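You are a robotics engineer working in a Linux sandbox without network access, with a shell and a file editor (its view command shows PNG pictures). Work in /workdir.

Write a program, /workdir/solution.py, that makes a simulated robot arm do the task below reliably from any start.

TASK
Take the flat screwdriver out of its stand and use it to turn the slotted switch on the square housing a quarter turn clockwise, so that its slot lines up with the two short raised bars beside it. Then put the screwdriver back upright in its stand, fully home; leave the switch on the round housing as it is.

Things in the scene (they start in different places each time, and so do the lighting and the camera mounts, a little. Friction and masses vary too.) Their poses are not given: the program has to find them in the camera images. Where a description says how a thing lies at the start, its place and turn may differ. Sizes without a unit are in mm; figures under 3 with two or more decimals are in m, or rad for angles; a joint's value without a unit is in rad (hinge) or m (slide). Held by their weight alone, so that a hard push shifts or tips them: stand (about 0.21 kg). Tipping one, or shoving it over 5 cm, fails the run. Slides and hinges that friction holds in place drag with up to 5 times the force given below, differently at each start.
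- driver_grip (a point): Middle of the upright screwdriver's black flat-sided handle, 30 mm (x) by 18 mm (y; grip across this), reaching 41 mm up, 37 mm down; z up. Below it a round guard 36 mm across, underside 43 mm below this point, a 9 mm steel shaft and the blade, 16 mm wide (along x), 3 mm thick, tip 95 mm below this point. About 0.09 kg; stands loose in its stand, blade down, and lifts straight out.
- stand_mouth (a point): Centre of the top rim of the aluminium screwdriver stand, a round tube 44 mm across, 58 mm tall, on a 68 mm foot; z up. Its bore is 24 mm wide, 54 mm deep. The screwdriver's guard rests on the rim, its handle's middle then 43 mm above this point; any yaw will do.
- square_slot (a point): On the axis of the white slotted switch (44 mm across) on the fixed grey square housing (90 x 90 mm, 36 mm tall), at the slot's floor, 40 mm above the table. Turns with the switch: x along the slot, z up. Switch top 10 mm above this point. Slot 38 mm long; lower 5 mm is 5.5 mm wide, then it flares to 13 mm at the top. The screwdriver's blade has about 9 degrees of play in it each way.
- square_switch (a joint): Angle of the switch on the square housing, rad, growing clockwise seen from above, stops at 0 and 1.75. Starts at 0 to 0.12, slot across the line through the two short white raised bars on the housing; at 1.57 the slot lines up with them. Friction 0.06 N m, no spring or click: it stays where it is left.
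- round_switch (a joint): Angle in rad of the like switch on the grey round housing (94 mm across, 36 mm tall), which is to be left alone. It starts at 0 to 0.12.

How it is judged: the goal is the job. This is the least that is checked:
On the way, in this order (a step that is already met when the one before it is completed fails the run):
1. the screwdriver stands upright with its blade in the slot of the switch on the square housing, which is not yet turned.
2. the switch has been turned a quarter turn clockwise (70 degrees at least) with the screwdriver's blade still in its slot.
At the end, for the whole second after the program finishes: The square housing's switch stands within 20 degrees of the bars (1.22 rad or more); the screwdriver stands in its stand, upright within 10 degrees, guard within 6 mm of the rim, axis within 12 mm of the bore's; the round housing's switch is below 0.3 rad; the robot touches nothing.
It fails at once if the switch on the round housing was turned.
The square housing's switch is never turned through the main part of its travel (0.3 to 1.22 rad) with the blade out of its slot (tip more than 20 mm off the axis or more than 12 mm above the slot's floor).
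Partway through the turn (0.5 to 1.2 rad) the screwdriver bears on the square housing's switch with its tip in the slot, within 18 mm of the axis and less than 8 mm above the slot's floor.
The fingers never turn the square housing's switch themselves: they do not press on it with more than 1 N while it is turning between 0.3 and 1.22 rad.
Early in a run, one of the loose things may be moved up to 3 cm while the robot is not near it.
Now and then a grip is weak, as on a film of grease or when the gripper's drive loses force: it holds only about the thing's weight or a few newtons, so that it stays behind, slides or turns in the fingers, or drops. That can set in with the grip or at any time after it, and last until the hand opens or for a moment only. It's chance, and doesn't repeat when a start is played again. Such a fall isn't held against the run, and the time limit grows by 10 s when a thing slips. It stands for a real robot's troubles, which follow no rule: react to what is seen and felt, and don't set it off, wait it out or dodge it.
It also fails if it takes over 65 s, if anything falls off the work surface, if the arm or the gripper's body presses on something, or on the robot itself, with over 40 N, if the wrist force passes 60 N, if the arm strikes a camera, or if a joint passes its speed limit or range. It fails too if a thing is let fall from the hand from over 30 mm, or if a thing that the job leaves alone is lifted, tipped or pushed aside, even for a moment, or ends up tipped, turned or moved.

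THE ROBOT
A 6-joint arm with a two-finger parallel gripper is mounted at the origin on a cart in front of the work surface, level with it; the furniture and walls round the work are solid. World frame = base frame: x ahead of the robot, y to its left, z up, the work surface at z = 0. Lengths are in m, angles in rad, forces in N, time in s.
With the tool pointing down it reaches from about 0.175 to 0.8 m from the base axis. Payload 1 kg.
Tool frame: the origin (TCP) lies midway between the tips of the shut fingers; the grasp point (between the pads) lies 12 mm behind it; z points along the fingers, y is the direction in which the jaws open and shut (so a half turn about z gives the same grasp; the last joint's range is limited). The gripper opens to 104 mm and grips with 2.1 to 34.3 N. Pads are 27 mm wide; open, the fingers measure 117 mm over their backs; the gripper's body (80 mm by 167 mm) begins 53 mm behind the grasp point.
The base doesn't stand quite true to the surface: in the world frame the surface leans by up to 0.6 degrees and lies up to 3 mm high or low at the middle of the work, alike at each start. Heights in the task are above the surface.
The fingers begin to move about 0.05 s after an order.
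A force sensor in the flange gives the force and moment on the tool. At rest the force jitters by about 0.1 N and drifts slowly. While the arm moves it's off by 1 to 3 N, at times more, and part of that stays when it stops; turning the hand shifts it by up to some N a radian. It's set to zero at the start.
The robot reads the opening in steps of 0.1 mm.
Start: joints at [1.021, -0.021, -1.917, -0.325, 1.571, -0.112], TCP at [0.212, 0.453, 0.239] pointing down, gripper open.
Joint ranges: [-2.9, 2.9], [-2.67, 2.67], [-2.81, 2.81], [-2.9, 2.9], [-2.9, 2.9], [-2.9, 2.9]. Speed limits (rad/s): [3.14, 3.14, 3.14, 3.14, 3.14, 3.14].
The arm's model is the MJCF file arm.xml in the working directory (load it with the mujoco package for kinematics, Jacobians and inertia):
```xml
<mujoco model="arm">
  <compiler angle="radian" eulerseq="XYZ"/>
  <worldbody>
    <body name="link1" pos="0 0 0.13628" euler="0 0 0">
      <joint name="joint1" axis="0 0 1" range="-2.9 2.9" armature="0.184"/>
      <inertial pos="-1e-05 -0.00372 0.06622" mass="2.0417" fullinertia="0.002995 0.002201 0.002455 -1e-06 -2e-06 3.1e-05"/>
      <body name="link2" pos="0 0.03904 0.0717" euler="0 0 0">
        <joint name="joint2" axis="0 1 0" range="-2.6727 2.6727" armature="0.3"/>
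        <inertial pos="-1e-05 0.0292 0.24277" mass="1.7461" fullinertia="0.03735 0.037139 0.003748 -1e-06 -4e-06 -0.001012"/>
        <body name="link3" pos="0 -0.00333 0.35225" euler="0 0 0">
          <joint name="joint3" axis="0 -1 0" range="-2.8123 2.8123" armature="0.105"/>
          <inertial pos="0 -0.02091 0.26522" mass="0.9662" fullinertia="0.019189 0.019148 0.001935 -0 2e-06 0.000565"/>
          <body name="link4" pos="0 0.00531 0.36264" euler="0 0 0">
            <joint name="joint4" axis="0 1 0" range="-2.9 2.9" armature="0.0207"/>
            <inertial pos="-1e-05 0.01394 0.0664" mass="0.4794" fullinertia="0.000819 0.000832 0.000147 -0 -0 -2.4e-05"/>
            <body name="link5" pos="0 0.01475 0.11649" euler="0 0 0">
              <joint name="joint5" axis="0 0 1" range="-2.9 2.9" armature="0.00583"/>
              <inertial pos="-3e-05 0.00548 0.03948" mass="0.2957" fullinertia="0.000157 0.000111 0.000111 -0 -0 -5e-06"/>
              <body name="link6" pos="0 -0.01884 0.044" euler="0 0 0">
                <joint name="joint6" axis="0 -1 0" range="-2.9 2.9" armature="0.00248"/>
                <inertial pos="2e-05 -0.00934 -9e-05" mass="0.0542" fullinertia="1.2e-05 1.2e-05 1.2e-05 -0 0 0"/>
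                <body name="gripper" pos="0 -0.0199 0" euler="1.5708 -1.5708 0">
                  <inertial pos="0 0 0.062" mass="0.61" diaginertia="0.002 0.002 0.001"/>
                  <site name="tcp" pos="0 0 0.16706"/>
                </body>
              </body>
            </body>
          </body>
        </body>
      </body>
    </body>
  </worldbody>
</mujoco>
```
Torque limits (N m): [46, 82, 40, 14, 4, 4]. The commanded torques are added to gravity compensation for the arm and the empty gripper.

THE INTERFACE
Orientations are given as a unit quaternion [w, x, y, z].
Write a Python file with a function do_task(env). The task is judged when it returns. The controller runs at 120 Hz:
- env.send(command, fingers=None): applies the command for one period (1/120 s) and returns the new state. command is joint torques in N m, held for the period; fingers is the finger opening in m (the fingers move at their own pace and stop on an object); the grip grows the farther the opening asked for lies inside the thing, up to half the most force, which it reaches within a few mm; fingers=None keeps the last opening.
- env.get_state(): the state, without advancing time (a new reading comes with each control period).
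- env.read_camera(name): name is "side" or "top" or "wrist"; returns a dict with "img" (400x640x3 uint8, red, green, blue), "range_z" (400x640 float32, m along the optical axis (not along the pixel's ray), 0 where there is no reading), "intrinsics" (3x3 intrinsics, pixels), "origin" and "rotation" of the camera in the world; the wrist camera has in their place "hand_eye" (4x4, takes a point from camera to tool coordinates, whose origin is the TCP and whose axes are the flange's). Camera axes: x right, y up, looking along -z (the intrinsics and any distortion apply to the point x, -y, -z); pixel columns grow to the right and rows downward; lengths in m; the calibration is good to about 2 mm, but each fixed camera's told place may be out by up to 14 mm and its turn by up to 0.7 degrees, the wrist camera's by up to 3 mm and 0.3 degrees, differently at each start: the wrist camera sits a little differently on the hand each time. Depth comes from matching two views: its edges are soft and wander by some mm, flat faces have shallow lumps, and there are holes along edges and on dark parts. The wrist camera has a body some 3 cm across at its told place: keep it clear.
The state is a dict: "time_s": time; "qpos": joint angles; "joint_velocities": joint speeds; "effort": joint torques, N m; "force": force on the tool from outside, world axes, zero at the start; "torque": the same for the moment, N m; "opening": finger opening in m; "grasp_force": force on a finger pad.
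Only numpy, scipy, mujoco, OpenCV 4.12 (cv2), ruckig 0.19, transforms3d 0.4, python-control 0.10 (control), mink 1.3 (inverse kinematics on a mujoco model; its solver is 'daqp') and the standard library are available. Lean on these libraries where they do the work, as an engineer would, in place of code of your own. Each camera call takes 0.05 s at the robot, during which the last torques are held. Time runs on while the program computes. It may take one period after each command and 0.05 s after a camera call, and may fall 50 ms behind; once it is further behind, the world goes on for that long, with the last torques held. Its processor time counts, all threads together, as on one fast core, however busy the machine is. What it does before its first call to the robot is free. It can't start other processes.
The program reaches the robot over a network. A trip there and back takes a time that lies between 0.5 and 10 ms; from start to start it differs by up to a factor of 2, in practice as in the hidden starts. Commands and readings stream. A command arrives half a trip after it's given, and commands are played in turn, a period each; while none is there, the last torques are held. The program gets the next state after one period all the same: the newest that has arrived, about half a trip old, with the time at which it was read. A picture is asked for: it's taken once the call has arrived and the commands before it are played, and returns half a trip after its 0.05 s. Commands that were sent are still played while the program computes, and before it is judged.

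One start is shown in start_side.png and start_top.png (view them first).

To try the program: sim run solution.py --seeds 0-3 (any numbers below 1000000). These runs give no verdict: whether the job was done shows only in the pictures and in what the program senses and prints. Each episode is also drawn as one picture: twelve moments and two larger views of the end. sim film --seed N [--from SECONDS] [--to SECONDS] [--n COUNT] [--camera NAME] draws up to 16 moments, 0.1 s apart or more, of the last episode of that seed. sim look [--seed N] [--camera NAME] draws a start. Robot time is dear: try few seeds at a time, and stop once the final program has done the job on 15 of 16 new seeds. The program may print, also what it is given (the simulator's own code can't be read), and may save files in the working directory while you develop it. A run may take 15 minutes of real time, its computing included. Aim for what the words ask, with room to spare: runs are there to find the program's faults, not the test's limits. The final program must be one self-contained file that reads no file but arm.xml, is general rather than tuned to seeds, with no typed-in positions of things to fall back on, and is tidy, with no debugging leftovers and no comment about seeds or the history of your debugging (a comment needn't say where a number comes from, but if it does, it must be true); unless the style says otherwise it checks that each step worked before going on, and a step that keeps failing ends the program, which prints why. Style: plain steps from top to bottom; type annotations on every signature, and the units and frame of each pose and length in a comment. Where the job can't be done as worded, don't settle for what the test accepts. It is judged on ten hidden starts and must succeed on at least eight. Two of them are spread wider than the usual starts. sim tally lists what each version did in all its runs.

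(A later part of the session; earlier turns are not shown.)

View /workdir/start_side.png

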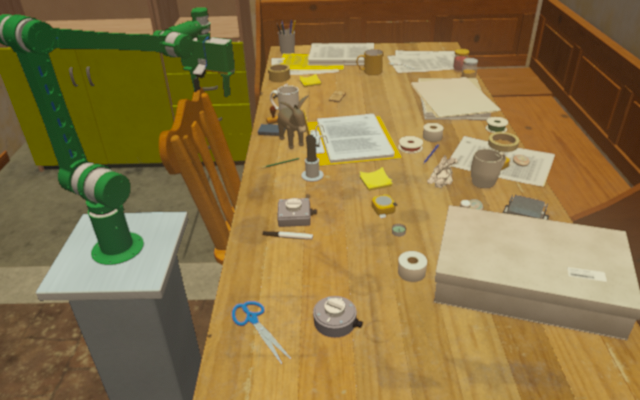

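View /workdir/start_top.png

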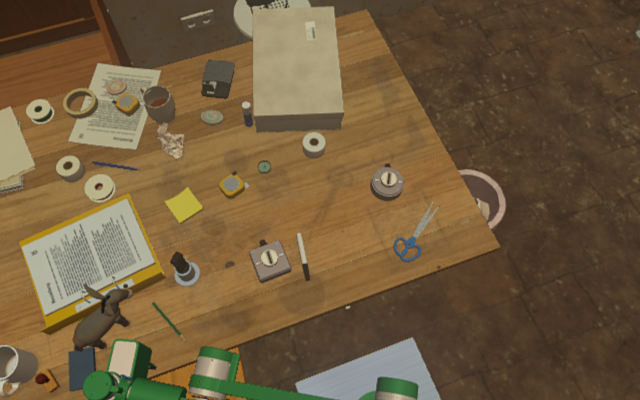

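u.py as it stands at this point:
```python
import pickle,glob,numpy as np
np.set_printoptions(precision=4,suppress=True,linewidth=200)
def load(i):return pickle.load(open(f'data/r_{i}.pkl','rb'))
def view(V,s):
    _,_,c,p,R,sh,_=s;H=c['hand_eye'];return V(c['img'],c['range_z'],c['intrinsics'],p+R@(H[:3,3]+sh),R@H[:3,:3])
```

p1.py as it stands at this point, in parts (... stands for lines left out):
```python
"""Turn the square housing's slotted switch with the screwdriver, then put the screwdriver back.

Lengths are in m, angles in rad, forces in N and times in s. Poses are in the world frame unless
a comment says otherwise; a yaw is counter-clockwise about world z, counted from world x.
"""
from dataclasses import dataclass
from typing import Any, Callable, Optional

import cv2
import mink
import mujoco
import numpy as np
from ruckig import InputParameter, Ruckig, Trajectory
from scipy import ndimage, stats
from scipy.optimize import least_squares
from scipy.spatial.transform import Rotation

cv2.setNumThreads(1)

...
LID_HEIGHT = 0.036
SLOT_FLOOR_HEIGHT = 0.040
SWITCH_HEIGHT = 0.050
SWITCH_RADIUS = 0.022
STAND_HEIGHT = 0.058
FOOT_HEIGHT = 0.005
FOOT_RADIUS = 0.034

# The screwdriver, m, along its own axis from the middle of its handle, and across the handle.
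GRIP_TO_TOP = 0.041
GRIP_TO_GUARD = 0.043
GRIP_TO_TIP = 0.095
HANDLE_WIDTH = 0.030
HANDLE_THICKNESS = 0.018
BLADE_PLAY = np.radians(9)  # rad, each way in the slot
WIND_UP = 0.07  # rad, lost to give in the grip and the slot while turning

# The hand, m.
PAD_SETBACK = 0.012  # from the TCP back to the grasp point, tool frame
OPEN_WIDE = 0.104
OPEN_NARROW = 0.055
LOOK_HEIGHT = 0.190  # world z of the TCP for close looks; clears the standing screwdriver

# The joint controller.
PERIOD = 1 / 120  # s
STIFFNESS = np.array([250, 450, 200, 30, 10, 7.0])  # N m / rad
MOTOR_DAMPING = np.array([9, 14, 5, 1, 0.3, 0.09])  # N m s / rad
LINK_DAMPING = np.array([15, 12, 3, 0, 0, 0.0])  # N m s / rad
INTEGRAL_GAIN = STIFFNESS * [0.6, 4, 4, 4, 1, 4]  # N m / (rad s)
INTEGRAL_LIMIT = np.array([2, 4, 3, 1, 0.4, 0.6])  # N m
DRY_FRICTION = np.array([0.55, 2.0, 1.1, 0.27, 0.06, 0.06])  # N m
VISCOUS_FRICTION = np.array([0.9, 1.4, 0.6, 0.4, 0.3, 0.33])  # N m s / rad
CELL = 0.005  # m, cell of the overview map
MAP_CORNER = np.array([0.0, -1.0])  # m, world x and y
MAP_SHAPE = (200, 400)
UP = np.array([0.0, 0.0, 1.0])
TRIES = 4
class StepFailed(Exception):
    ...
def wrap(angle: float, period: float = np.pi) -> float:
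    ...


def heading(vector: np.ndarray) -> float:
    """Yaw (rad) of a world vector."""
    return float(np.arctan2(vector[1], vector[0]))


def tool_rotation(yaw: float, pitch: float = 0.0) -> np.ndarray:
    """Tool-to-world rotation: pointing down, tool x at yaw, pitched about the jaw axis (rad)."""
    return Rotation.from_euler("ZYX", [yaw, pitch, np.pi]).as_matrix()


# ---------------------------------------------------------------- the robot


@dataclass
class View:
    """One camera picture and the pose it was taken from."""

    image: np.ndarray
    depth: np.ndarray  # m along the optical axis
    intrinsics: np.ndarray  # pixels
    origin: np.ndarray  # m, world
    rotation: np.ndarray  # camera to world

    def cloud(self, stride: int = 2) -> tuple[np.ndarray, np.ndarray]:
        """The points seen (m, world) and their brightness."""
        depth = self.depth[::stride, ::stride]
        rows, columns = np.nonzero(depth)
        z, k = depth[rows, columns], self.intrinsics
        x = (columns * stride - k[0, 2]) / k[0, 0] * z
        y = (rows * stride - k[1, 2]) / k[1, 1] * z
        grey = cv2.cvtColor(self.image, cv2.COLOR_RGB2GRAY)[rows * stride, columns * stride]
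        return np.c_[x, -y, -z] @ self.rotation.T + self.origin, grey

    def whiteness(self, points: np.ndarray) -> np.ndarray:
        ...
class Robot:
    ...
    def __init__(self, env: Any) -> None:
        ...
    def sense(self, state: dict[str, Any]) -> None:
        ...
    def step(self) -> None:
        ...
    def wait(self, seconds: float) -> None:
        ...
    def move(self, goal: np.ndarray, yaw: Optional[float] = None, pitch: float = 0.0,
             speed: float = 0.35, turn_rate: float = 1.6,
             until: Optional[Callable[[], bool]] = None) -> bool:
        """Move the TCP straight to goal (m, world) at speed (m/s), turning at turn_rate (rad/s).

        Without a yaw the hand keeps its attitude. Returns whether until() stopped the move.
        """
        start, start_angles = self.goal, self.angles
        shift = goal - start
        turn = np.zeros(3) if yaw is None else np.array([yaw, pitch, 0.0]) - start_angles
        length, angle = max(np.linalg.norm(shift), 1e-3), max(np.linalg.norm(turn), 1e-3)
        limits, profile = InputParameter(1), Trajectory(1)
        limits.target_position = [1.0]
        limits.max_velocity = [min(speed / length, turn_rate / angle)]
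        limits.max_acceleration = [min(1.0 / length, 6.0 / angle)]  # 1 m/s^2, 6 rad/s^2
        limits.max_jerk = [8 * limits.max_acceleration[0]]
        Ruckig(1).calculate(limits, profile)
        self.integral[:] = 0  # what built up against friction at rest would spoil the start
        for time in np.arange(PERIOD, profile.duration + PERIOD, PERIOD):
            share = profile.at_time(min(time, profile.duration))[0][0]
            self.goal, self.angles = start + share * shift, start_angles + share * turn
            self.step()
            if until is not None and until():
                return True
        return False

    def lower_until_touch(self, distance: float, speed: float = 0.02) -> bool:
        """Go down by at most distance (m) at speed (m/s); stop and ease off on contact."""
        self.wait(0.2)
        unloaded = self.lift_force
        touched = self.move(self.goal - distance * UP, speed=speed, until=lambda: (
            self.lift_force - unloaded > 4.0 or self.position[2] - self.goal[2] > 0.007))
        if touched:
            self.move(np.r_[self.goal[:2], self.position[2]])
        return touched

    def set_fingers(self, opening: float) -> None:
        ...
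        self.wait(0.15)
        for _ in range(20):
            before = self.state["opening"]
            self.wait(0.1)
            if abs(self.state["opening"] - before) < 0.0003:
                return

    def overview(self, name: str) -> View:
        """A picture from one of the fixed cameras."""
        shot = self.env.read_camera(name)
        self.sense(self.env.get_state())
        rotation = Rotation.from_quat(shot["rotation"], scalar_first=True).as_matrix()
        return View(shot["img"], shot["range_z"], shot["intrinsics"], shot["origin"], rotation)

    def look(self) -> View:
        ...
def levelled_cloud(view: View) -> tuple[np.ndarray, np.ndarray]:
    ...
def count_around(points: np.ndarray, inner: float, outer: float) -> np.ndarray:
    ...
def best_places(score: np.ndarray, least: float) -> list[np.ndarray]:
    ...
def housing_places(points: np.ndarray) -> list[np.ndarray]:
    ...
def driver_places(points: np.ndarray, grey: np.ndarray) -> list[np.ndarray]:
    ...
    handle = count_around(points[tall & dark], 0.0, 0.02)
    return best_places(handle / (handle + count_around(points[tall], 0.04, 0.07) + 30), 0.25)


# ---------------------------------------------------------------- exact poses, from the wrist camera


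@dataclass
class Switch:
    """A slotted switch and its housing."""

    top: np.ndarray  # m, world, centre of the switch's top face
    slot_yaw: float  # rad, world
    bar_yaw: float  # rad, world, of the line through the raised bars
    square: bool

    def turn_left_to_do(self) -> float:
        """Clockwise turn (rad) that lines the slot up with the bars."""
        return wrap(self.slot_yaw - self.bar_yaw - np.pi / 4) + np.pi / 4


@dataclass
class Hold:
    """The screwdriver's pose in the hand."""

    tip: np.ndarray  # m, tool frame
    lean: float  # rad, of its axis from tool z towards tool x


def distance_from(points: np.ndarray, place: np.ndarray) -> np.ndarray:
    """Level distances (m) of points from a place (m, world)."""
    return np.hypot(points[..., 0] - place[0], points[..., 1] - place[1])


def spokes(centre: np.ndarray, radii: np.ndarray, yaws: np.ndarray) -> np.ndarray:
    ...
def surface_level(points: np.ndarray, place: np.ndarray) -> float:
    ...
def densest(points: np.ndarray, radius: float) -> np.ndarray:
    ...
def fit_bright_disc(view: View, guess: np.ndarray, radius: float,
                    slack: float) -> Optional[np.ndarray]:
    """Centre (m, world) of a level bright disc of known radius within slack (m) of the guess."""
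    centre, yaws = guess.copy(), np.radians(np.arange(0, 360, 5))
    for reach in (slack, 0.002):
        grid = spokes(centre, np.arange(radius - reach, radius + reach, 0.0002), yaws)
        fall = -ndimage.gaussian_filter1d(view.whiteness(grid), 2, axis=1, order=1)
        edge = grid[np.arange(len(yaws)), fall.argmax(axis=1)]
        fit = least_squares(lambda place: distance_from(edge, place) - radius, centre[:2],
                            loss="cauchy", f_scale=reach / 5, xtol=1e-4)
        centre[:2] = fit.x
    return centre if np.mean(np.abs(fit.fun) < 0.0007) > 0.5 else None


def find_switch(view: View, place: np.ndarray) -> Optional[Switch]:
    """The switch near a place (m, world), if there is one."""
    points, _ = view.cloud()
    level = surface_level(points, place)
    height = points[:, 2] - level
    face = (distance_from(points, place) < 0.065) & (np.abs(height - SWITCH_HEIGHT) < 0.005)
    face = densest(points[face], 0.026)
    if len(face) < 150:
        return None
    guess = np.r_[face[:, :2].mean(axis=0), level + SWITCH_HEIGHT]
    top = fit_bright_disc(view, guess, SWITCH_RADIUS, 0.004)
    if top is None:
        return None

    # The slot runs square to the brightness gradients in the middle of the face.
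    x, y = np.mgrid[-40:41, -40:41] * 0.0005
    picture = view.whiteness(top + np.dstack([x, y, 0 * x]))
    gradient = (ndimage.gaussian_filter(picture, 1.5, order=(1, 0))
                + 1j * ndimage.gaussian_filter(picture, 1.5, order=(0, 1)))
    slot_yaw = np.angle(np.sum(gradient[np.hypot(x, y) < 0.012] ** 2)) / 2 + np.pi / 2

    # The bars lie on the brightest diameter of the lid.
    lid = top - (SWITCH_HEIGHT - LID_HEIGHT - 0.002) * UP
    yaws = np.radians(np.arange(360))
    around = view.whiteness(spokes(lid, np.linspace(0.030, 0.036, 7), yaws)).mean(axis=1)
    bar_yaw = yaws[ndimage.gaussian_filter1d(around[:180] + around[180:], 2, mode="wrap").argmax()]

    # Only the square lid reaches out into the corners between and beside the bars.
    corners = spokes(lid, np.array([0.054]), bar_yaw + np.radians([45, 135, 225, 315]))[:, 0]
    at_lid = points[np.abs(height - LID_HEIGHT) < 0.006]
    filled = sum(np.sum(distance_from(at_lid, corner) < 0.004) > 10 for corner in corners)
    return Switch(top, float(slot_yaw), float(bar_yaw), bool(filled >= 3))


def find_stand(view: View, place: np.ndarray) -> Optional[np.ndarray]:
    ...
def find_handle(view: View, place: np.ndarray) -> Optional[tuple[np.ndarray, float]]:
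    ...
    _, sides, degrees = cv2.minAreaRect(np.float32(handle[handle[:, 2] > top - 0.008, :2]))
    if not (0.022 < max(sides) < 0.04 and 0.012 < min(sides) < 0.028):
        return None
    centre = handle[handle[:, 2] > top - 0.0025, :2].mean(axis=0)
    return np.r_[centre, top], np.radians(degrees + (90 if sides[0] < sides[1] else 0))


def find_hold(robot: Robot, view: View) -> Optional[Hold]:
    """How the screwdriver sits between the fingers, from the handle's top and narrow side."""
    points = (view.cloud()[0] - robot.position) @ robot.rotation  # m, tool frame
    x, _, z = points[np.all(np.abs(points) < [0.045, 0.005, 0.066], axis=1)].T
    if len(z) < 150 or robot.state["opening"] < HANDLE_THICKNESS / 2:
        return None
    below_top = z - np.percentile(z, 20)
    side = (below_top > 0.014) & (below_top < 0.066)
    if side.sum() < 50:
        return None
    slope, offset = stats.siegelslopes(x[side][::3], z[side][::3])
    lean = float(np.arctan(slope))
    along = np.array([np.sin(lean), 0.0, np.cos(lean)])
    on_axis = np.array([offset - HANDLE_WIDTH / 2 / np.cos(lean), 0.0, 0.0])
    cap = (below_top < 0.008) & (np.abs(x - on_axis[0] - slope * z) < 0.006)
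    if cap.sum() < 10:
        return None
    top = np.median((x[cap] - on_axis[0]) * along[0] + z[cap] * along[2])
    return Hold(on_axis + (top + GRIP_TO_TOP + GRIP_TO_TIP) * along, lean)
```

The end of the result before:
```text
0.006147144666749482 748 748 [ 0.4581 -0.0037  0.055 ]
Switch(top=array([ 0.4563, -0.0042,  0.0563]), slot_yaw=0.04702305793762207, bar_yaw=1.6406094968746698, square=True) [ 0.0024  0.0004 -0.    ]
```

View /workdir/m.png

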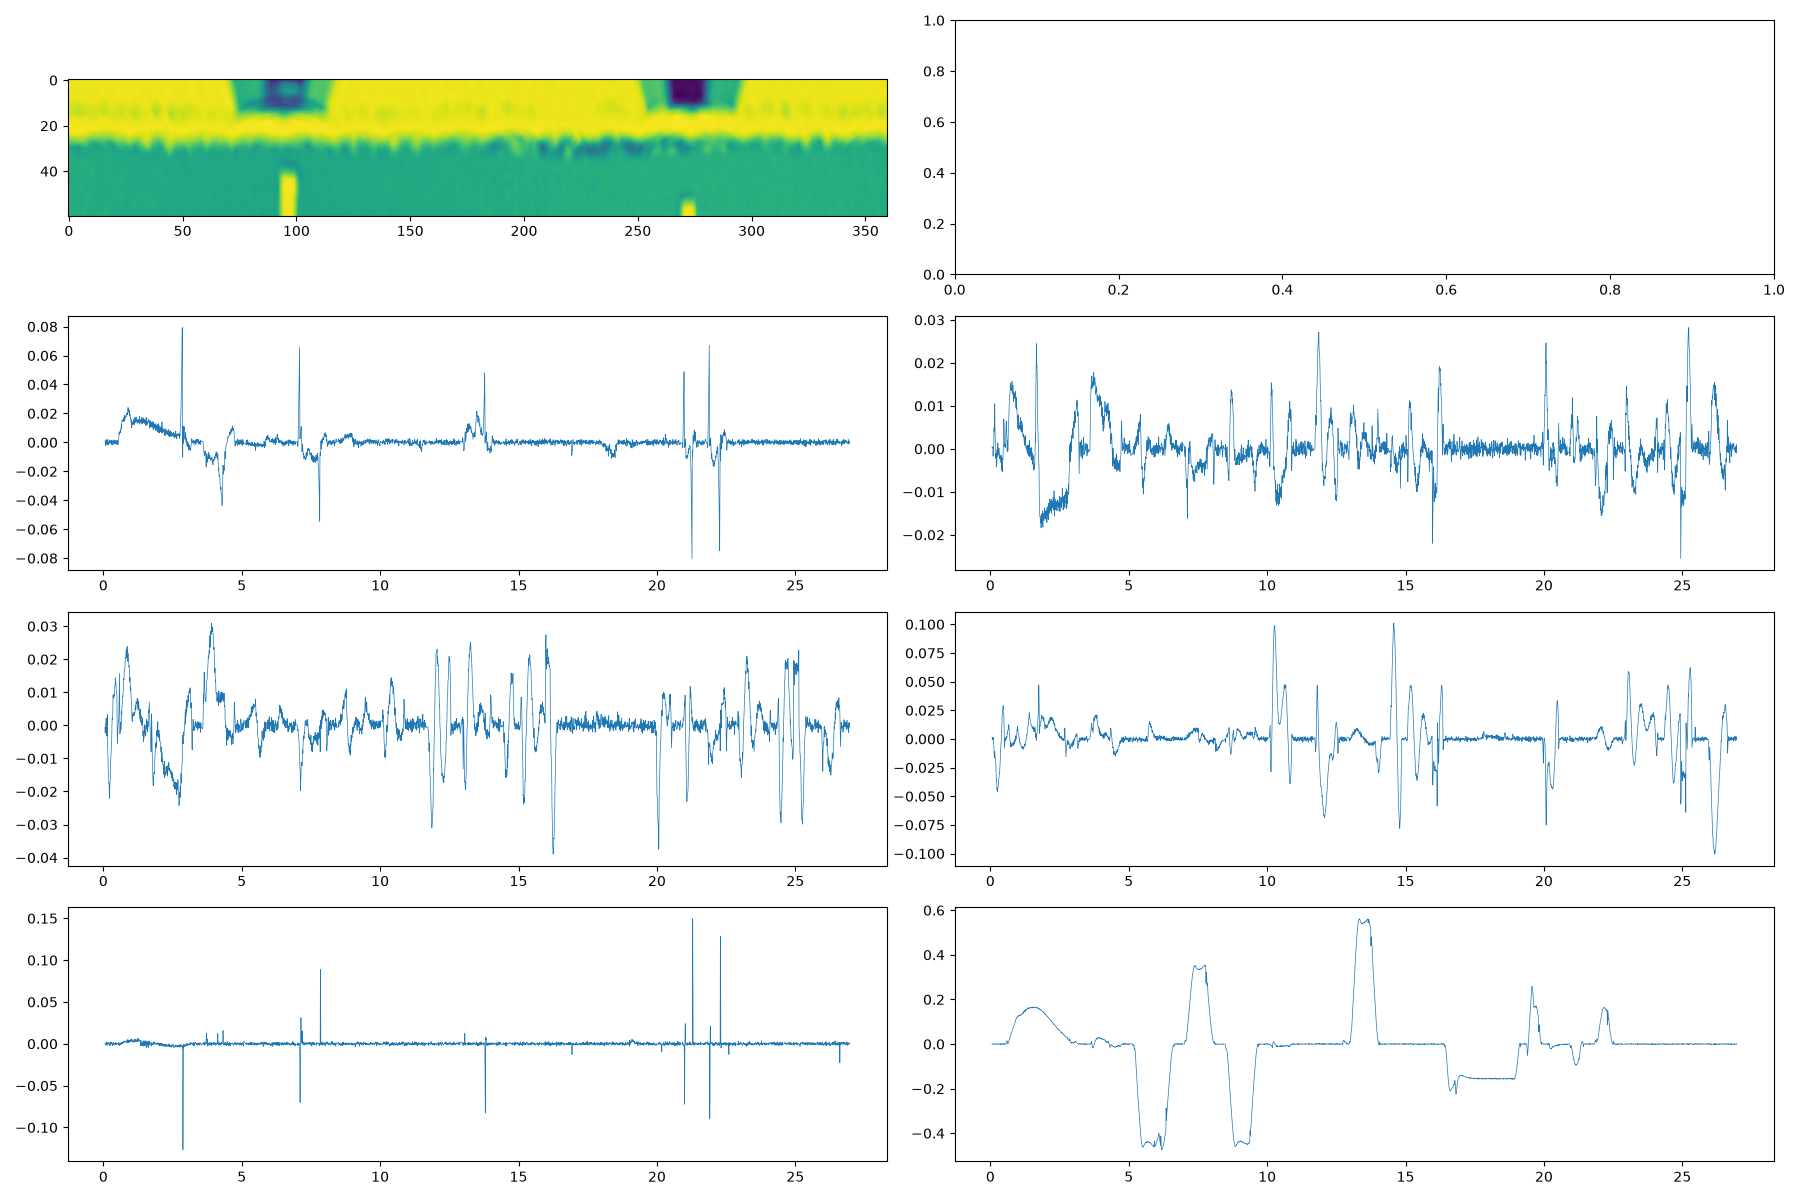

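```bash
cd /workdir; cp p1.py old1.py; python - <<'E'
s=open('p1.py').read()
def rep(a,b):
    global s
    assert a in s,a
    s=s.replace(a,b)
def between(a,b,new):
    global s
    i=s.index(a);j=s.index(b,i) if b else len(s);s=s[:i]+new+s[j:]
between("# The screwdriver, m,","# The joint controller.",'''# The screwdriver, m, in its own frame: origin in the middle of the handle, z away from the tip.
GRIP_TO_TOP = 0.041
GRIP_TO_GUARD = 0.043
GRIP_TO_TIP = 0.095
HANDLE_SIZE = np.array([0.030, 0.018, 0.075])  # its flat-sided part
ROUND_PARTS = (  # radius, lowest z and highest z of the end cap, the guard and the shaft
    (0.0075, 0.0, GRIP_TO_TOP), (0.018, -GRIP_TO_GUARD, -0.037), (0.0045, -GRIP_TO_TIP, 0.0))
LOST_TURN = 0.25  # rad the hand turns before the switch follows: the blade's play and some give

# The hand.
PAD_SETBACK = 0.012  # m from the TCP back to the grasp point, tool frame
PAD_WIDTH = 0.027  # m
OPEN_WIDE, OPEN_NARROW, OPEN_AJAR = 0.104, 0.050, 0.034  # m
FIRM_GRIP = 15.0  # N on a pad; a sound grip gives about 17
LOOK_HEIGHT = 0.190  # m, world z of the TCP for close looks; clears the standing screwdriver
SEARCH_HEIGHT = 0.300  # m, world z of the TCP when looking for a fallen screwdriver
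CARRY_CLEARANCE = 0.025  # m between the carried tip and the top of the stand
PICK_TILT = np.radians(30)  # rad, the most the hand leans to pick up a fallen screwdriver

''')
rep("TRIES = 4\n","ALIGNED = np.radians(10)  # rad, how far the slot may end from the line of the bars\nTRIES = 4\n")
rep('''def wrap(''','''class Setback(Exception):
    """A step did not work, but the job can be taken up again from the stand."""


def wrap(''')
rep('''def tool_rotation(''','''def easy_yaw(yaw: float, place: np.ndarray, lead: float = 0.0) -> float:
    """Of yaw and its half turns (rad), the one nearest lead from the way to a place (m, world)."""
    middle = heading(place) + lead
    return middle + wrap(yaw - middle)


def tool_rotation(''')
between("        limits, profile = Input","    def lower_until",'''        planner, plan, progress = Ruckig(1, PERIOD), InputParameter(1), OutputParameter(1)
        plan.target_position = [1.0]
        plan.max_velocity = [min(speed / length, turn_rate / angle)]
        plan.max_acceleration = [min(1.0 / length, 6.0 / angle)]  # 1 m/s^2, 6 rad/s^2
        plan.max_jerk = [10 * plan.max_acceleration[0]]
        self.integral[:] = 0  # what built up against friction at rest would spoil the start
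        result, stopped = Result.Working, False
        while result == Result.Working:
            result = planner.update(plan, progress)
            progress.pass_to_input(plan)
            share = progress.new_position[0]
            self.goal, self.angles = start + share * shift, start_angles + share * turn
            self.step()
            if until is not None and not stopped and until():
                plan.control_interface, stopped = ControlInterface.Velocity, True
        return stopped

''')
rep("from ruckig import InputParameter, Ruckig, Trajectory","from ruckig import ControlInterface, InputParameter, OutputParameter, Result, Ruckig")
rep("distance: float, speed: float = 0.02) -> bool:","distance: float, speed: float) -> None:")
rep("        return touched\n","")
rep('''    def overview(''','''    def grip_is_firm(self) -> bool:
        """Whether the pads press with full force, flat on two sides of the handle."""
        misfit = np.abs(HANDLE_SIZE[:2] - self.state["opening"]).min()  # m
        return bool(self.state["grasp_force"] > FIRM_GRIP and misfit < 0.003)

    def grip_watch(self) -> Callable[[], bool]:
        """A test for whether the grip has become weaker than it is now."""
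        limit = 0.85 * self.state["grasp_force"]  # N
        return lambda: self.state["grasp_force"] < limit

    def overview(''')
between("    centre, yaws = guess.copy()","def find_switch",'''    centre, size, yaws = guess.copy(), radius, np.radians(np.arange(0, 360, 5))
    for reach in (slack, 0.002):
        grid = spokes(centre, np.arange(size - reach, size + reach, 0.0002), yaws)
        fall = -ndimage.gaussian_filter1d(view.whiteness(grid), 2, axis=1, order=1)
        edge = grid[np.arange(len(yaws)), fall.argmax(axis=1)]
        fit = least_squares(lambda circle: distance_from(edge, circle) - circle[2],
                            np.r_[centre[:2], size], loss="cauchy", f_scale=reach / 6, xtol=1e-4)
        centre[:2], size = fit.x[:2], fit.x[2]
    fits = np.mean(np.abs(fit.fun) < 0.0007) > 0.5 and abs(size - radius) < 0.0015
    return centre if fits else None


''')
rep("turn_left_to_do","turn_to_go")
between('''@dataclass
class Hold''',"def distance_from",'''@dataclass
class Hold:
    """The screwdriver's pose in the hand; the pads leave it free in the tool's x-z plane only."""

    x: float = 0.0  # m, tool frame, of the handle's middle
    z: float = -PAD_SETBACK  # m, tool frame, of the handle's middle
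    lean: float = 0.0  # rad, of the way to the tip, from tool z towards tool x

    def tip(self) -> np.ndarray:
        """The blade's tip (m, tool frame)."""
        return np.array([self.x + GRIP_TO_TIP * np.sin(self.lean), 0.0,
                         self.z + GRIP_TO_TIP * np.cos(self.lean)])

    def is_good(self) -> bool:
        """Whether the handle sits straight and deep between the pads."""
        return abs(self.x) < 0.005 and abs(self.z + PAD_SETBACK) < 0.008 and abs(self.lean) < 0.1


''')
between("def find_hold(",None,'''def driver_misfit(points: np.ndarray) -> np.ndarray:
    """Signed distances (m) from the screwdriver's surface of points (m) in its own frame."""
    beyond = np.abs(points) - HANDLE_SIZE / 2
    misfit = np.linalg.norm(np.maximum(beyond, 0), axis=1) + np.minimum(beyond.max(axis=1), 0)
    off_axis = np.hypot(points[:, 0], points[:, 1])
    for radius, low, high in ROUND_PARTS:
        side, end = off_axis - radius, np.maximum(low - points[:, 2], points[:, 2] - high)
        outside = np.hypot(np.maximum(side, 0), np.maximum(end, 0))
        misfit = np.minimum(misfit, outside + np.minimum(np.maximum(side, end), 0))
    return misfit


def find_hold(robot: Robot, view: View, before: Hold) -> Optional[Hold]:
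    """How the screwdriver now sits in the hand, if it does, from what shows between the pads."""
    points = (view.cloud(stride=3)[0] - robot.position) @ robot.rotation  # m, tool frame
    points = points[np.all(np.abs(points) < [0.06, 0.005, 0.062], axis=1)]
    if len(points) < 40 or robot.state["opening"] < 0.014:
        return None
    crosswise = robot.state["opening"] > 0.027

    def misfit(pose: np.ndarray) -> np.ndarray:
        x, z, lean = pose
        axes = Rotation.from_euler("YZ", [lean + np.pi, np.pi / 2 * crosswise]).as_matrix()
        return driver_misfit((points - [x, 0.0, z]) @ axes)

    guesses = [np.array([before.x + slide * np.sin(lean), before.z + slide * np.cos(lean), lean])
               for slide in np.arange(-0.012, 0.055, 0.006)
               for lean in before.lean + np.array([-0.3, -0.15, 0.0, 0.15, 0.3])]
    guess = min(guesses, key=lambda pose: np.minimum(np.abs(misfit(pose)), 0.006).sum())
    fit = least_squares(misfit, guess, loss="cauchy", f_scale=0.001, x_scale=[1, 1, 30],
                        max_nfev=20)
    return Hold(*fit.x) if np.mean(np.abs(fit.fun) < 0.002) > 0.4 else None


def find_fallen_driver(view: View) -> Optional[tuple[np.ndarray, np.ndarray]]:
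    """Handle middle (m, world) and rotation (own frame to world) of the screwdriver, lying anyhow."""
    points, grey = view.cloud()
    dark = grey < 0.55 * np.median(grey[np.abs(points[:, 2]) < 0.012])
    points = points[dark & (points[:, 2] > 0.008) & (points[:, 2] < 0.185)]
    best, best_score = None, 0.7
    for _ in range(TRIES):
        blob = densest(points, 0.052)
        if len(blob) < 100:
            break
        middle = blob.mean(axis=0)
        points = points[distance_from(points, middle) > 0.052]
        blob = blob[::len(blob) // 200 + 1]
        long_axis = np.linalg.svd(blob - middle, full_matrices=False)[2][0]
        if np.ptp(np.percentile(blob @ long_axis, [3, 97])) < 0.06:
            continue
        sight = (middle - view.origin) / np.linalg.norm(middle - view.origin)
        for sign, face in product((1, -1), ([1, 0, 0], [0, 1, 0])):
            turn, _ = Rotation.align_vectors([sign * long_axis, UP], [UP, face], [np.inf, 1])
            fit = least_squares(
                lambda pose: driver_misfit(Rotation.from_rotvec(-pose[3:]).apply(blob - pose[:3])),
                np.r_[middle + 0.009 * sight, turn.as_rotvec()], loss="cauchy", f_scale=0.002,
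                x_scale=[1, 1, 1, 30, 30, 30], max_nfev=15)
            score = np.mean(np.exp(-(fit.fun / 0.003) ** 2))
            if score > best_score:
                best, best_score = (fit.x[:3], Rotation.from_rotvec(fit.x[3:]).as_matrix()), score
    return best
''')
rep("from typing","from itertools import product\nfrom typing")
s+='''

# ---------------------------------------------------------------- handling the screwdriver


def tip_position(robot: Robot, hold: Hold) -> np.ndarray:
    """Where the blade's tip is (m, world)."""
    return robot.position + robot.rotation @ hold.tip()


def move_tip(robot: Robot, hold: Hold, tip: np.ndarray, yaw: float, **options: Any) -> bool:
    """Bring the screwdriver upright with its tip at a point (m, world), the hand at yaw (rad)."""
    return robot.move(tip - tool_rotation(yaw, hold.lean) @ hold.tip(), yaw, hold.lean, **options)


def check_hold(robot: Robot, before: Hold) -> Hold:
    """Look at how the screwdriver sits in the hand."""
    for _ in range(2):
        hold = find_hold(robot, robot.look(), before)
        if hold is not None:
            return hold
    raise Setback("the screwdriver is not seen in the hand")


def set_down(robot: Robot, hold: Hold, floor: float, speed: float) -> bool:
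    """Lower the screwdriver at speed (m/s) till it rests; did its tip reach floor (m, world z)?"""
    for _ in range(2):
        robot.lower_until_touch(tip_position(robot, hold)[2] - floor + 0.007, speed)
        if tip_position(robot, hold)[2] < floor + 0.004:
            return True
    return False


def regrip(robot: Robot, hold: Hold) -> Hold:
    """Take a fresh grip on the screwdriver while it rests upright between the fingers."""
    print("taking a fresh grip")
    tip = tip_position(robot, check_hold(robot, hold))  # m, world
    robot.set_fingers(OPEN_AJAR)
    move_tip(robot, Hold(), tip, robot.angles[0], speed=0.1)
    robot.set_fingers(0.0)
    return check_hold(robot, Hold())


def lift_out(robot: Robot, hold: Hold, height: float) -> Hold:
    """Lift the resting screwdriver's tip to height (m, world z); regrip if it slides."""
    seat, yaw = tip_position(robot, hold), robot.angles[0]  # m and rad, world
    for _ in range(TRIES):
        if not (robot.grip_is_firm() and hold.is_good()):
            hold = regrip(robot, hold)
        weakened = move_tip(robot, hold, np.r_[seat[:2], height], yaw, speed=0.12,
                            until=robot.grip_watch())
        hold = check_hold(robot, hold)
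        if not weakened and robot.grip_is_firm() and hold.is_good():
            return hold
        print("the grip gave way while lifting")
        move_tip(robot, hold, np.r_[seat[:2], tip_position(robot, hold)[2]], yaw, speed=0.05)
        if not set_down(robot, hold, seat[2], speed=0.04):
            break
    raise Setback("the screwdriver could not be lifted out")


def carry(robot: Robot, hold: Hold, tip: np.ndarray, yaw: float) -> Hold:
    """Carry the tip to a point (m, world), hand at yaw (rad); stop and look if the grip weakens."""
    for _ in range(TRIES):
        weakened = move_tip(robot, hold, tip, yaw, speed=0.3, until=robot.grip_watch())
        hold = check_hold(robot, hold)
        now = tip_position(robot, hold)
        if not weakened or distance_from(now, tip) < 0.005:
            return hold
        print("the grip gave way while carrying")
        move_tip(robot, hold, np.r_[now[:2], tip[2]], robot.angles[0], speed=0.1)
    raise Setback("the screwdriver keeps sliding in the hand")


# ---------------------------------------------------------------- the steps


def inspect_switch(robot: Robot, place: np.ndarray, yaw: float) -> Optional[Switch]:
    """Look at the switch near a place (m, world) with the hand at yaw (rad, world)."""
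    for rise in (0.0, 0.02):
        robot.move(np.r_[place[:2], LOOK_HEIGHT + rise], yaw)
        switch = find_switch(robot.look(), place)
        if switch is not None:
            return switch
    return None


def locate_square_switch(robot: Robot, overviews: list[View]) -> Switch:
    """Find the square housing's switch; two looks at it also true up the wrist camera's place."""
    for view in overviews:
        for place in housing_places(levelled_cloud(view)[0]):
            first = inspect_switch(robot, place, heading(place) + 0.9)
            if first is None or not first.square:
                continue
            first_rotation = robot.rotation
            second = inspect_switch(robot, first.top, heading(place) - 0.9)
            if second is None or not second.square:
                continue
            # The camera's offset turns with the hand, while the switch stays where it is.
            turned = (first_rotation - robot.rotation)[:2, :2]
            robot.camera_shift[:2] = np.linalg.solve(turned, (second.top - first.top)[:2])
            second.top += robot.rotation @ robot.camera_shift
            return second
    raise StepFailed("no switch on a square housing was found")


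def inspect_stand(robot: Robot, place: np.ndarray, yaw: float) -> Optional[Stand]:
    """Look for the screwdriver fully home near a place (m, world), hand at yaw (rad, world)."""
    for rise in (0.0, 0.02):
        robot.move(np.r_[place[:2], LOOK_HEIGHT + rise], yaw)
        view = robot.look()
        handle = find_handle(view, place)
        if handle is None:
            continue
        place, handle_yaw = handle
        mouth = find_stand(view, place)
        if mouth is None or distance_from(place, mouth) > 0.011:
            continue
        if abs(place[2] - GRIP_TO_TOP - GRIP_TO_GUARD - mouth[2]) < 0.004:
            return Stand(mouth, np.r_[place[:2], mouth[2] - HOME_DEPTH], handle_yaw)
    return None


def locate_stand(robot: Robot, overviews: list[View]) -> Stand:
    """Find the stand with the screwdriver in it."""
    for view in overviews:
        for place in driver_places(*levelled_cloud(view)):
            stand = inspect_stand(robot, place, heading(place))
            if stand is not None:
                return stand
    raise StepFailed("no screwdriver in a stand was found")


def take_driver(robot: Robot, stand: Stand) -> Hold:
    """Grip the handle across its flat sides and lift the screwdriver clear of the stand."""
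    robot.fingers = OPEN_NARROW
    seen = inspect_stand(robot, stand.tip, easy_yaw(stand.handle_yaw, stand.mouth))
    if seen is None:
        raise Setback("the screwdriver is no longer seen in its stand")
    stand.mouth = seen.mouth
    yaw = robot.angles[0] + wrap(seen.handle_yaw - robot.angles[0])  # rad, world
    move_tip(robot, Hold(), seen.tip + 0.07 * UP, yaw)
    move_tip(robot, Hold(), seen.tip, yaw, speed=0.15)
    robot.wait(0.1)
    robot.set_fingers(0.0)
    return lift_out(robot, check_hold(robot, Hold()), stand.carry_height())


def seat_blade(robot: Robot, hold: Hold, switch: Switch, height: float) -> Hold:
    """Carry the tip at height (m, world z) to the switch and stand the blade on the slot's floor."""
    yaw = easy_yaw(switch.slot_yaw, switch.top, lead=0.9)  # rad, leaves room for the turn
    hold = carry(robot, hold, np.r_[switch.top[:2], height], yaw)
    floor = switch.top[2] - SWITCH_HEIGHT + SLOT_FLOOR_HEIGHT  # m, world z
    for sideways in (0.0, 0.003, -0.003):  # m, across the slot
        above = switch.top + 0.006 * UP + sideways * tool_rotation(yaw)[:, 1]
        move_tip(robot, hold, above, yaw, speed=0.1, until=robot.grip_watch())
        hold = check_hold(robot, hold)
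        move_tip(robot, hold, above, yaw, speed=0.1)
        set_down(robot, hold, floor, speed=0.02)
        hold = check_hold(robot, hold)
        if tip_position(robot, hold)[2] < floor + 0.004:
            return hold
        print("the blade did not reach the slot's floor")
    raise Setback("the blade will not go into the slot")


def turn_switch(robot: Robot, hold: Hold, switch: Switch) -> Hold:
    """Turn the seated blade until the slot should line up with the bars, then unload it."""
    lost = np.copysign(LOST_TURN, switch.turn_to_go())  # rad
    end_yaw = robot.angles[0] - switch.turn_to_go() - lost  # rad, world
    pivot = np.r_[switch.top[:2], tip_position(robot, hold)[2]]  # m, world
    for _ in range(TRIES):
        if not (robot.grip_is_firm() and hold.is_good()):
            hold = regrip(robot, hold)
        start_yaw = robot.angles[0]
        slipped = move_tip(robot, hold, pivot, end_yaw, turn_rate=0.8,
                           until=lambda: not robot.grip_is_firm())
        robot.wait(0.15)
        back = np.clip(start_yaw - robot.angles[0], -LOST_TURN, LOST_TURN)  # rad
        move_tip(robot, hold, pivot, robot.angles[0] + back, turn_rate=0.8)
        if not slipped:
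            return hold
        print("the grip gave way while turning")
        hold = check_hold(robot, hold)
    raise Setback("the handle keeps slipping during the turn")


def put_back(robot: Robot, hold: Hold, stand: Stand, yaw: float) -> Stand:
    """Lower the screwdriver into the stand, hand at yaw (rad, world), let go and see it is home."""
    above = np.r_[stand.mouth[:2], stand.carry_height()]  # m, world
    for ahead in (0.0, 0.005, -0.005):  # m along tool x, the way the tip is least well known
        target = above + ahead * tool_rotation(yaw)[:, 0]
        hold = carry(robot, hold, target, yaw)
        entry = min(stand.mouth[2] + 0.008, tip_position(robot, hold)[2])  # m, world z
        move_tip(robot, hold, np.r_[target[:2], entry], yaw, speed=0.1)
        if set_down(robot, hold, stand.tip[2], speed=0.04):
            break
        hold = check_hold(robot, hold)
        if tip_position(robot, hold)[2] < stand.tip[2] + 0.006:
            break
        print("the screwdriver did not go fully into the stand")
        move_tip(robot, hold, target, yaw, speed=0.1)
    else:
        raise StepFailed("the screwdriver will not go into its stand")
    robot.set_fingers(OPEN_NARROW)
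    robot.move(np.r_[robot.goal[:2], LOOK_HEIGHT], speed=0.2)
    seen = inspect_stand(robot, stand.mouth, yaw)
    if seen is None:
        raise Setback("the screwdriver is not seen home in its stand")
    return seen


def pick_up_fallen_driver(robot: Robot, places: list[np.ndarray]) -> Hold:
    """Search above the places (m, world) for the screwdriver, grip it as it lies and raise it."""
    robot.fingers = OPEN_WIDE
    for place in places:
        robot.move(np.r_[place[:2], SEARCH_HEIGHT], heading(place))
        pose = find_fallen_driver(robot.look())
        if pose is not None:
            break
    else:
        raise StepFailed("the fallen screwdriver was not found")
    middle = pose[0]  # m, world
    if not 0.28 < np.linalg.norm(middle[:2]) < 0.75:
        raise StepFailed("the screwdriver fell out of reach")
    clear = max(LOOK_HEIGHT, middle[2] + 0.09)  # m, world z
    robot.move(np.r_[middle[:2], clear], heading(middle))
    view = robot.look()
    middle, axes = find_fallen_driver(view) or pose

    # The jaws close along the more level of the handle's sides; the hand leans the way it lies.
    jaws = min(axes.T[:2], key=lambda side: abs(side[2]))
    yaw = easy_yaw(heading(jaws) + np.pi / 2, middle)
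    slant = np.arctan2(-axes[:, 2] @ tool_rotation(yaw)[:, 0], axes[2, 2])  # rad from upright
    pitch = -np.clip(slant, -PICK_TILT, PICK_TILT)
    grasp = middle + PAD_SETBACK * tool_rotation(yaw, pitch)[:, 2]  # m, world, of the TCP
    level = surface_level(view.cloud(stride=4)[0], middle)
    grasp[2] = max(grasp[2], level + PAD_WIDTH / 2 * abs(np.sin(pitch)) + 0.002)
    robot.fingers = OPEN_NARROW
    robot.move(grasp + 0.07 * UP, yaw, pitch)
    robot.lower_until_touch(0.07, speed=0.07)
    robot.set_fingers(0.0)
    x, _, z = (middle - robot.position) @ robot.rotation
    robot.move(np.r_[robot.goal[:2], clear], speed=0.25)
    return check_hold(robot, Hold(x, z, slant + pitch))


def recover(robot: Robot, stand: Stand, switch: Switch) -> Stand:
    """Get the screwdriver home again, whether it is in the hand, in the stand or has fallen."""
    for _ in range(TRIES):
        try:
            here = robot.goal.copy()  # m, world
            hold = find_hold(robot, robot.look(), Hold(lean=robot.angles[1]))
            if hold is None:
                if robot.grip_is_firm():
                    raise StepFailed("the screwdriver's pose in the hand cannot be made out")
                robot.set_fingers(OPEN_NARROW)
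            robot.move(np.r_[here[:2], max(here[2], LOOK_HEIGHT + 0.02)], speed=0.2)
            if hold is None:
                if distance_from(here, stand.mouth) < 0.04:
                    seen = inspect_stand(robot, stand.mouth, robot.angles[0])
                    if seen is not None:
                        return seen
                hold = pick_up_fallen_driver(robot, [here, stand.mouth, switch.top])
            yaw = robot.angles[0]
            if abs(hold.lean) > 0.3:  # the leaning hand goes on the side towards the switch
                side = np.sign(heading(switch.top) - heading(stand.mouth)) * np.sign(hold.lean)
                yaw = heading(stand.mouth) + side * np.pi / 2
            # The stand may have been knocked; it shows in front of the held screwdriver.
            behind = stand.mouth - 0.05 * tool_rotation(yaw)[:, 1]  # m, world
            robot.move(np.r_[behind[:2], LOOK_HEIGHT + 0.02], yaw)
            mouth = find_stand(robot.look(), stand.mouth)
            if mouth is not None:
                stand.mouth = mouth
            return put_back(robot, hold, stand, yaw)
        except Setback as setback:
            print(f"setback: {setback}")
    raise StepFailed("the screwdriver could not be brought back to its stand")


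def do_job(robot: Robot) -> None:
    """The job from start to end; after a setback it starts again from the stand."""
    overviews = [robot.overview("top"), robot.overview("side")]
    robot.move(robot.goal + 0.02 * UP)
    switch = locate_square_switch(robot, overviews)
    stand = locate_stand(robot, overviews)
    for _ in range(TRIES):
        try:
            hold = take_driver(robot, stand)
            hold = seat_blade(robot, hold, switch, stand.carry_height())
            hold = turn_switch(robot, hold, switch)
            hold = lift_out(robot, hold, stand.carry_height())
            yaw = robot.angles[0] + heading(stand.mouth) - heading(switch.top)  # rad, world
            stand = put_back(robot, hold, stand, yaw)
        except Setback as setback:
            print(f"setback: {setback}")
            stand = recover(robot, stand, switch)
        yaw = robot.angles[0] + heading(switch.top) - heading(stand.mouth)  # rad, world
        switch = inspect_switch(robot, switch.top, yaw)
        if switch is None:
            raise StepFailed("the switch cannot be seen to check the turn")
        print(f"the slot is {np.degrees(switch.turn_to_go()):.1f} degrees short of the bars")
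        if abs(switch.turn_to_go()) < ALIGNED:
            return
    raise StepFailed("the slot still does not line up with the bars")


def do_task(env: Any) -> None:
    """Do the job and say how it ended."""
    robot = Robot(env)
    try:
        do_job(robot)
        print("done: the switch is turned and the screwdriver is home")
    except StepFailed as failure:
        print(f"giving up: {failure}")
    robot.wait(0.1)
'''
rep('''@dataclass
class Hold''','''@dataclass
class Stand:
    """The stand, as last seen with the screwdriver home in it."""

    mouth: np.ndarray  # m, world, centre of the rim
    tip: np.ndarray  # m, world, of the screwdriver's blade
    handle_yaw: float  # rad, world, of the handle's wide side

    def carry_height(self) -> float:
        """World z (m) at which the carried tip clears the stand and the switches."""
        return self.mouth[2] + CARRY_CLEARANCE


@dataclass
class Hold''')
rep("HANDLE_SIZE = np","HOME_DEPTH = GRIP_TO_TIP - GRIP_TO_GUARD  # of the tip below the stand's rim\nHANDLE_SIZE = np")
open('solution.py','w').write(s)
E
python - <<'E'
import solution as S,old1 as O,time,types
from u import *
for f in sorted(glob.glob('data/r_*')):
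    log,shots=pickle.load(open(f,'rb'))
    for s in shots[1:]:
        if s[6]>.03:continue
        r=types.SimpleNamespace(position=s[3],rotation=s[4],state=dict(opening=s[6]));v=view(S.View,s)
        t=time.time();h=S.find_hold(r,v,S.Hold());t=time.time()-t;o=O.find_hold(r,v)
        print(f[7:12],round(t,3),h and (h.tip(),round(h.lean,3)),o.tip,round(o.lean,3))
E
```

```text
04423 0.025 (array([-0.0027,  0.    ,  0.0828]), np.float64(-0.015)) [-0.0036  0.      0.0827] -0.025
04423 0.014 (array([-0.0028,  0.    ,  0.0828]), np.float64(-0.018)) [-0.0041  0.      0.0827] -0.031
04423 0.015 (array([-0.0027,  0.    ,  0.0827]), np.float64(-0.016)) [-0.0042  0.      0.0827] -0.032
04423 0.013 (array([-0.0023,  0.    ,  0.0828]), np.float64(-0.013)) [-0.0023  0.      0.0827] -0.014
04423 0.014 (array([-0.0024,  0.    ,  0.0828]), np.float64(-0.014)) [-0.0029  0.      0.0827] -0.02
04423 0.014 (array([-0.0026,  0.    ,  0.0828]), np.float64(-0.016)) [-0.0035  0.      0.0827] -0.025
14472 0.019 (array([-0.003 ,  0.    ,  0.0849]), np.float64(-0.008)) [-0.0034  0.      0.0848] -0.013
14472 0.016 (array([0.0039, 0.    , 0.0878]), np.float64(0.06)) [0.0036 0.     0.0877] 0.057
14472 0.017 (array([0.0043, 0.    , 0.0877]), np.float64(0.063)) [0.0041 0.     0.0877] 0.061
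14472 0.017 (array([0.0037, 0.    , 0.0877]), np.float64(0.06)) [0.0036 0.     0.0877] 0.058
14472 0.015 (array([0.0036, 0.    , 0.0877]), np.float64(0.058)) [0.0042 0.     0.0876] 0.063
14472 0.016 (array([0.0039, 0.    , 0.0878]), np.float64(0.06)) [0.0053 0.     0.0876] 0.075
14472 0.015 (array([0.0038, 0.    , 0.0878]), np.float64(0.059)) [0.0045 0.     0.0877] 0.066
28131 0.015 (array([-0.0021,  0.    ,  0.0832]), np.float64(-0.015)) [-0.0038  0.      0.0831] -0.031
28131 0.015 (array([-0.0029,  0.    ,  0.0831]), np.float64(-0.022)) [-0.0034  0.      0.0831] -0.029
28131 0.016 (array([-0.0023,  0.    ,  0.0833]), np.float64(-0.017)) [-0.0027  0.      0.0832] -0.022
28131 0.016 (array([-0.0021,  0.    ,  0.0833]), np.float64(-0.015)) [-0.0026  0.      0.0832] -0.02
28131 0.015 (array([-0.0029,  0.    ,  0.0832]), np.float64(-0.021)) [-0.0029  0.      0.0833] -0.023
28131 0.015 (array([-0.0027,  0.    ,  0.0831]), np.float64(-0.019)) [-0.0035  0.      0.0832] -0.027
28131 0.016 (array([-0.0025,  0.    ,  0.0832]), np.float64(-0.019)) [-0.0027  0.      0.0831] -0.022
30222 0.017 (array([-0.0017,  0.    ,  0.0832]), np.float64(-0.005)) [-0.0013  0.      0.0831] -0.002
30222 0.015 (array([-0.0024,  0.    ,  0.0832]), np.float64(-0.011)) [-0.0011  0.      0.0831] 0.001
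30222 0.016 (array([-0.0024,  0.    ,  0.0831]), np.float64(-0.011)) [-0.0025  0.      0.083 ] -0.013
30222 0.015 (array([-0.0017,  0.    ,  0.0831]), np.float64(-0.006)) [-0.0008  0.      0.083 ] 0.003
30222 0.015 (array([-0.0022,  0.    ,  0.0831]), np.float64(-0.01)) [-0.0013  0.      0.083 ] -0.0
30222 0.016 (array([-0.0018,  0.    ,  0.0832]), np.float64(-0.007)) [-0.0015  0.      0.0831] -0.005
51735 0.017 (array([-0.003 ,  0.    ,  0.0834]), np.float64(-0.019)) [-0.0027  0.      0.0834] -0.016
51735 0.016 (array([-0.0038,  0.    ,  0.0834]), np.float64(-0.025)) [-0.0038  0.      0.0834] -0.027
51735 0.017 (array([-0.0035,  0.    ,  0.0836]), np.float64(-0.024)) [-0.0035  0.      0.0835] -0.025
51735 0.016 (array([-0.0039,  0.    ,  0.0835]), np.float64(-0.026)) [-0.0043  0.      0.0835] -0.032
51735 0.017 (array([-0.0038,  0.    ,  0.0835]), np.float64(-0.026)) [-0.0042  0.      0.0835] -0.031
51735 0.016 (array([-0.0033,  0.    ,  0.0835]), np.float64(-0.022)) [-0.003   0.      0.0835] -0.02
56414 0.017 (array([-0.0023,  0.    ,  0.0849]), np.float64(-0.013)) [-0.0032  0.      0.0848] -0.022
56414 0.015 (array([-0.0028,  0.    ,  0.0849]), np.float64(-0.018)) [-0.0036  0.      0.0848] -0.026
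56414 0.015 (array([-0.0021,  0.    ,  0.0849]), np.float64(-0.013)) [-0.0029  0.      0.0849] -0.02
56414 0.015 (array([-0.0028,  0.    ,  0.0848]), np.float64(-0.018)) [-0.0028  0.      0.0848] -0.02
56414 0.014 (array([-0.0025,  0.    ,  0.0848]), np.float64(-0.015)) [-0.0029  0.      0.0848] -0.02
56414 0.015 (array([-0.0028,  0.    ,  0.0848]), np.float64(-0.018)) [-0.0017  0.      0.0849] -0.007
70114 0.016 (array([-0.0005,  0.    ,  0.0856]), np.float64(-0.003)) [-0.0008  0.      0.0855] -0.005
70114 0.016 (array([-0.0017,  0.    ,  0.0856]), np.float64(-0.013)) [-0.0018  0.      0.0856] -0.016
70114 0.015 (array([-0.001 ,  0.    ,  0.0899]), np.float64(-0.006)) [-0.0016  0.      0.0899] -0.011
70114 0.015 (array([-0.0012,  0.    ,  0.0898]), np.float64(-0.008)) [-0.0014  0.      0.0899] -0.011
70114 0.014 (array([-0.0017,  0.    ,  0.0898]), np.float64(-0.013)) [-0.0021  0.      0.0899] -0.018
70114 0.015 (array([-0.0011,  0.    ,  0.09  ]), np.float64(-0.007)) [-0.001   0.      0.0899] -0.008
73028 0.019 (array([-0.0019,  0.    ,  0.0845]), np.float64(-0.008)) [-0.0031  0.      0.0845] -0.02
73028 0.017 (array([-0.0029,  0.    ,  0.0845]), np.float64(-0.017)) [-0.0027  0.      0.0846] -0.015
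73028 0.017 (array([-0.003 ,  0.    ,  0.0845]), np.float64(-0.016)) [-0.0035  0.      0.0845] -0.022
73028 0.02 (array([-0.0025,  0.    ,  0.0845]), np.float64(-0.014)) [-0.0029  0.      0.0846] -0.018
73028 0.015 (array([-0.003 ,  0.    ,  0.0844]), np.float64(-0.017)) [-0.0041  0.      0.0846] -0.03
73028 0.016 (array([-0.0023,  0.    ,  0.0846]), np.float64(-0.011)) [-0.002   0.      0.0846] -0.009
```

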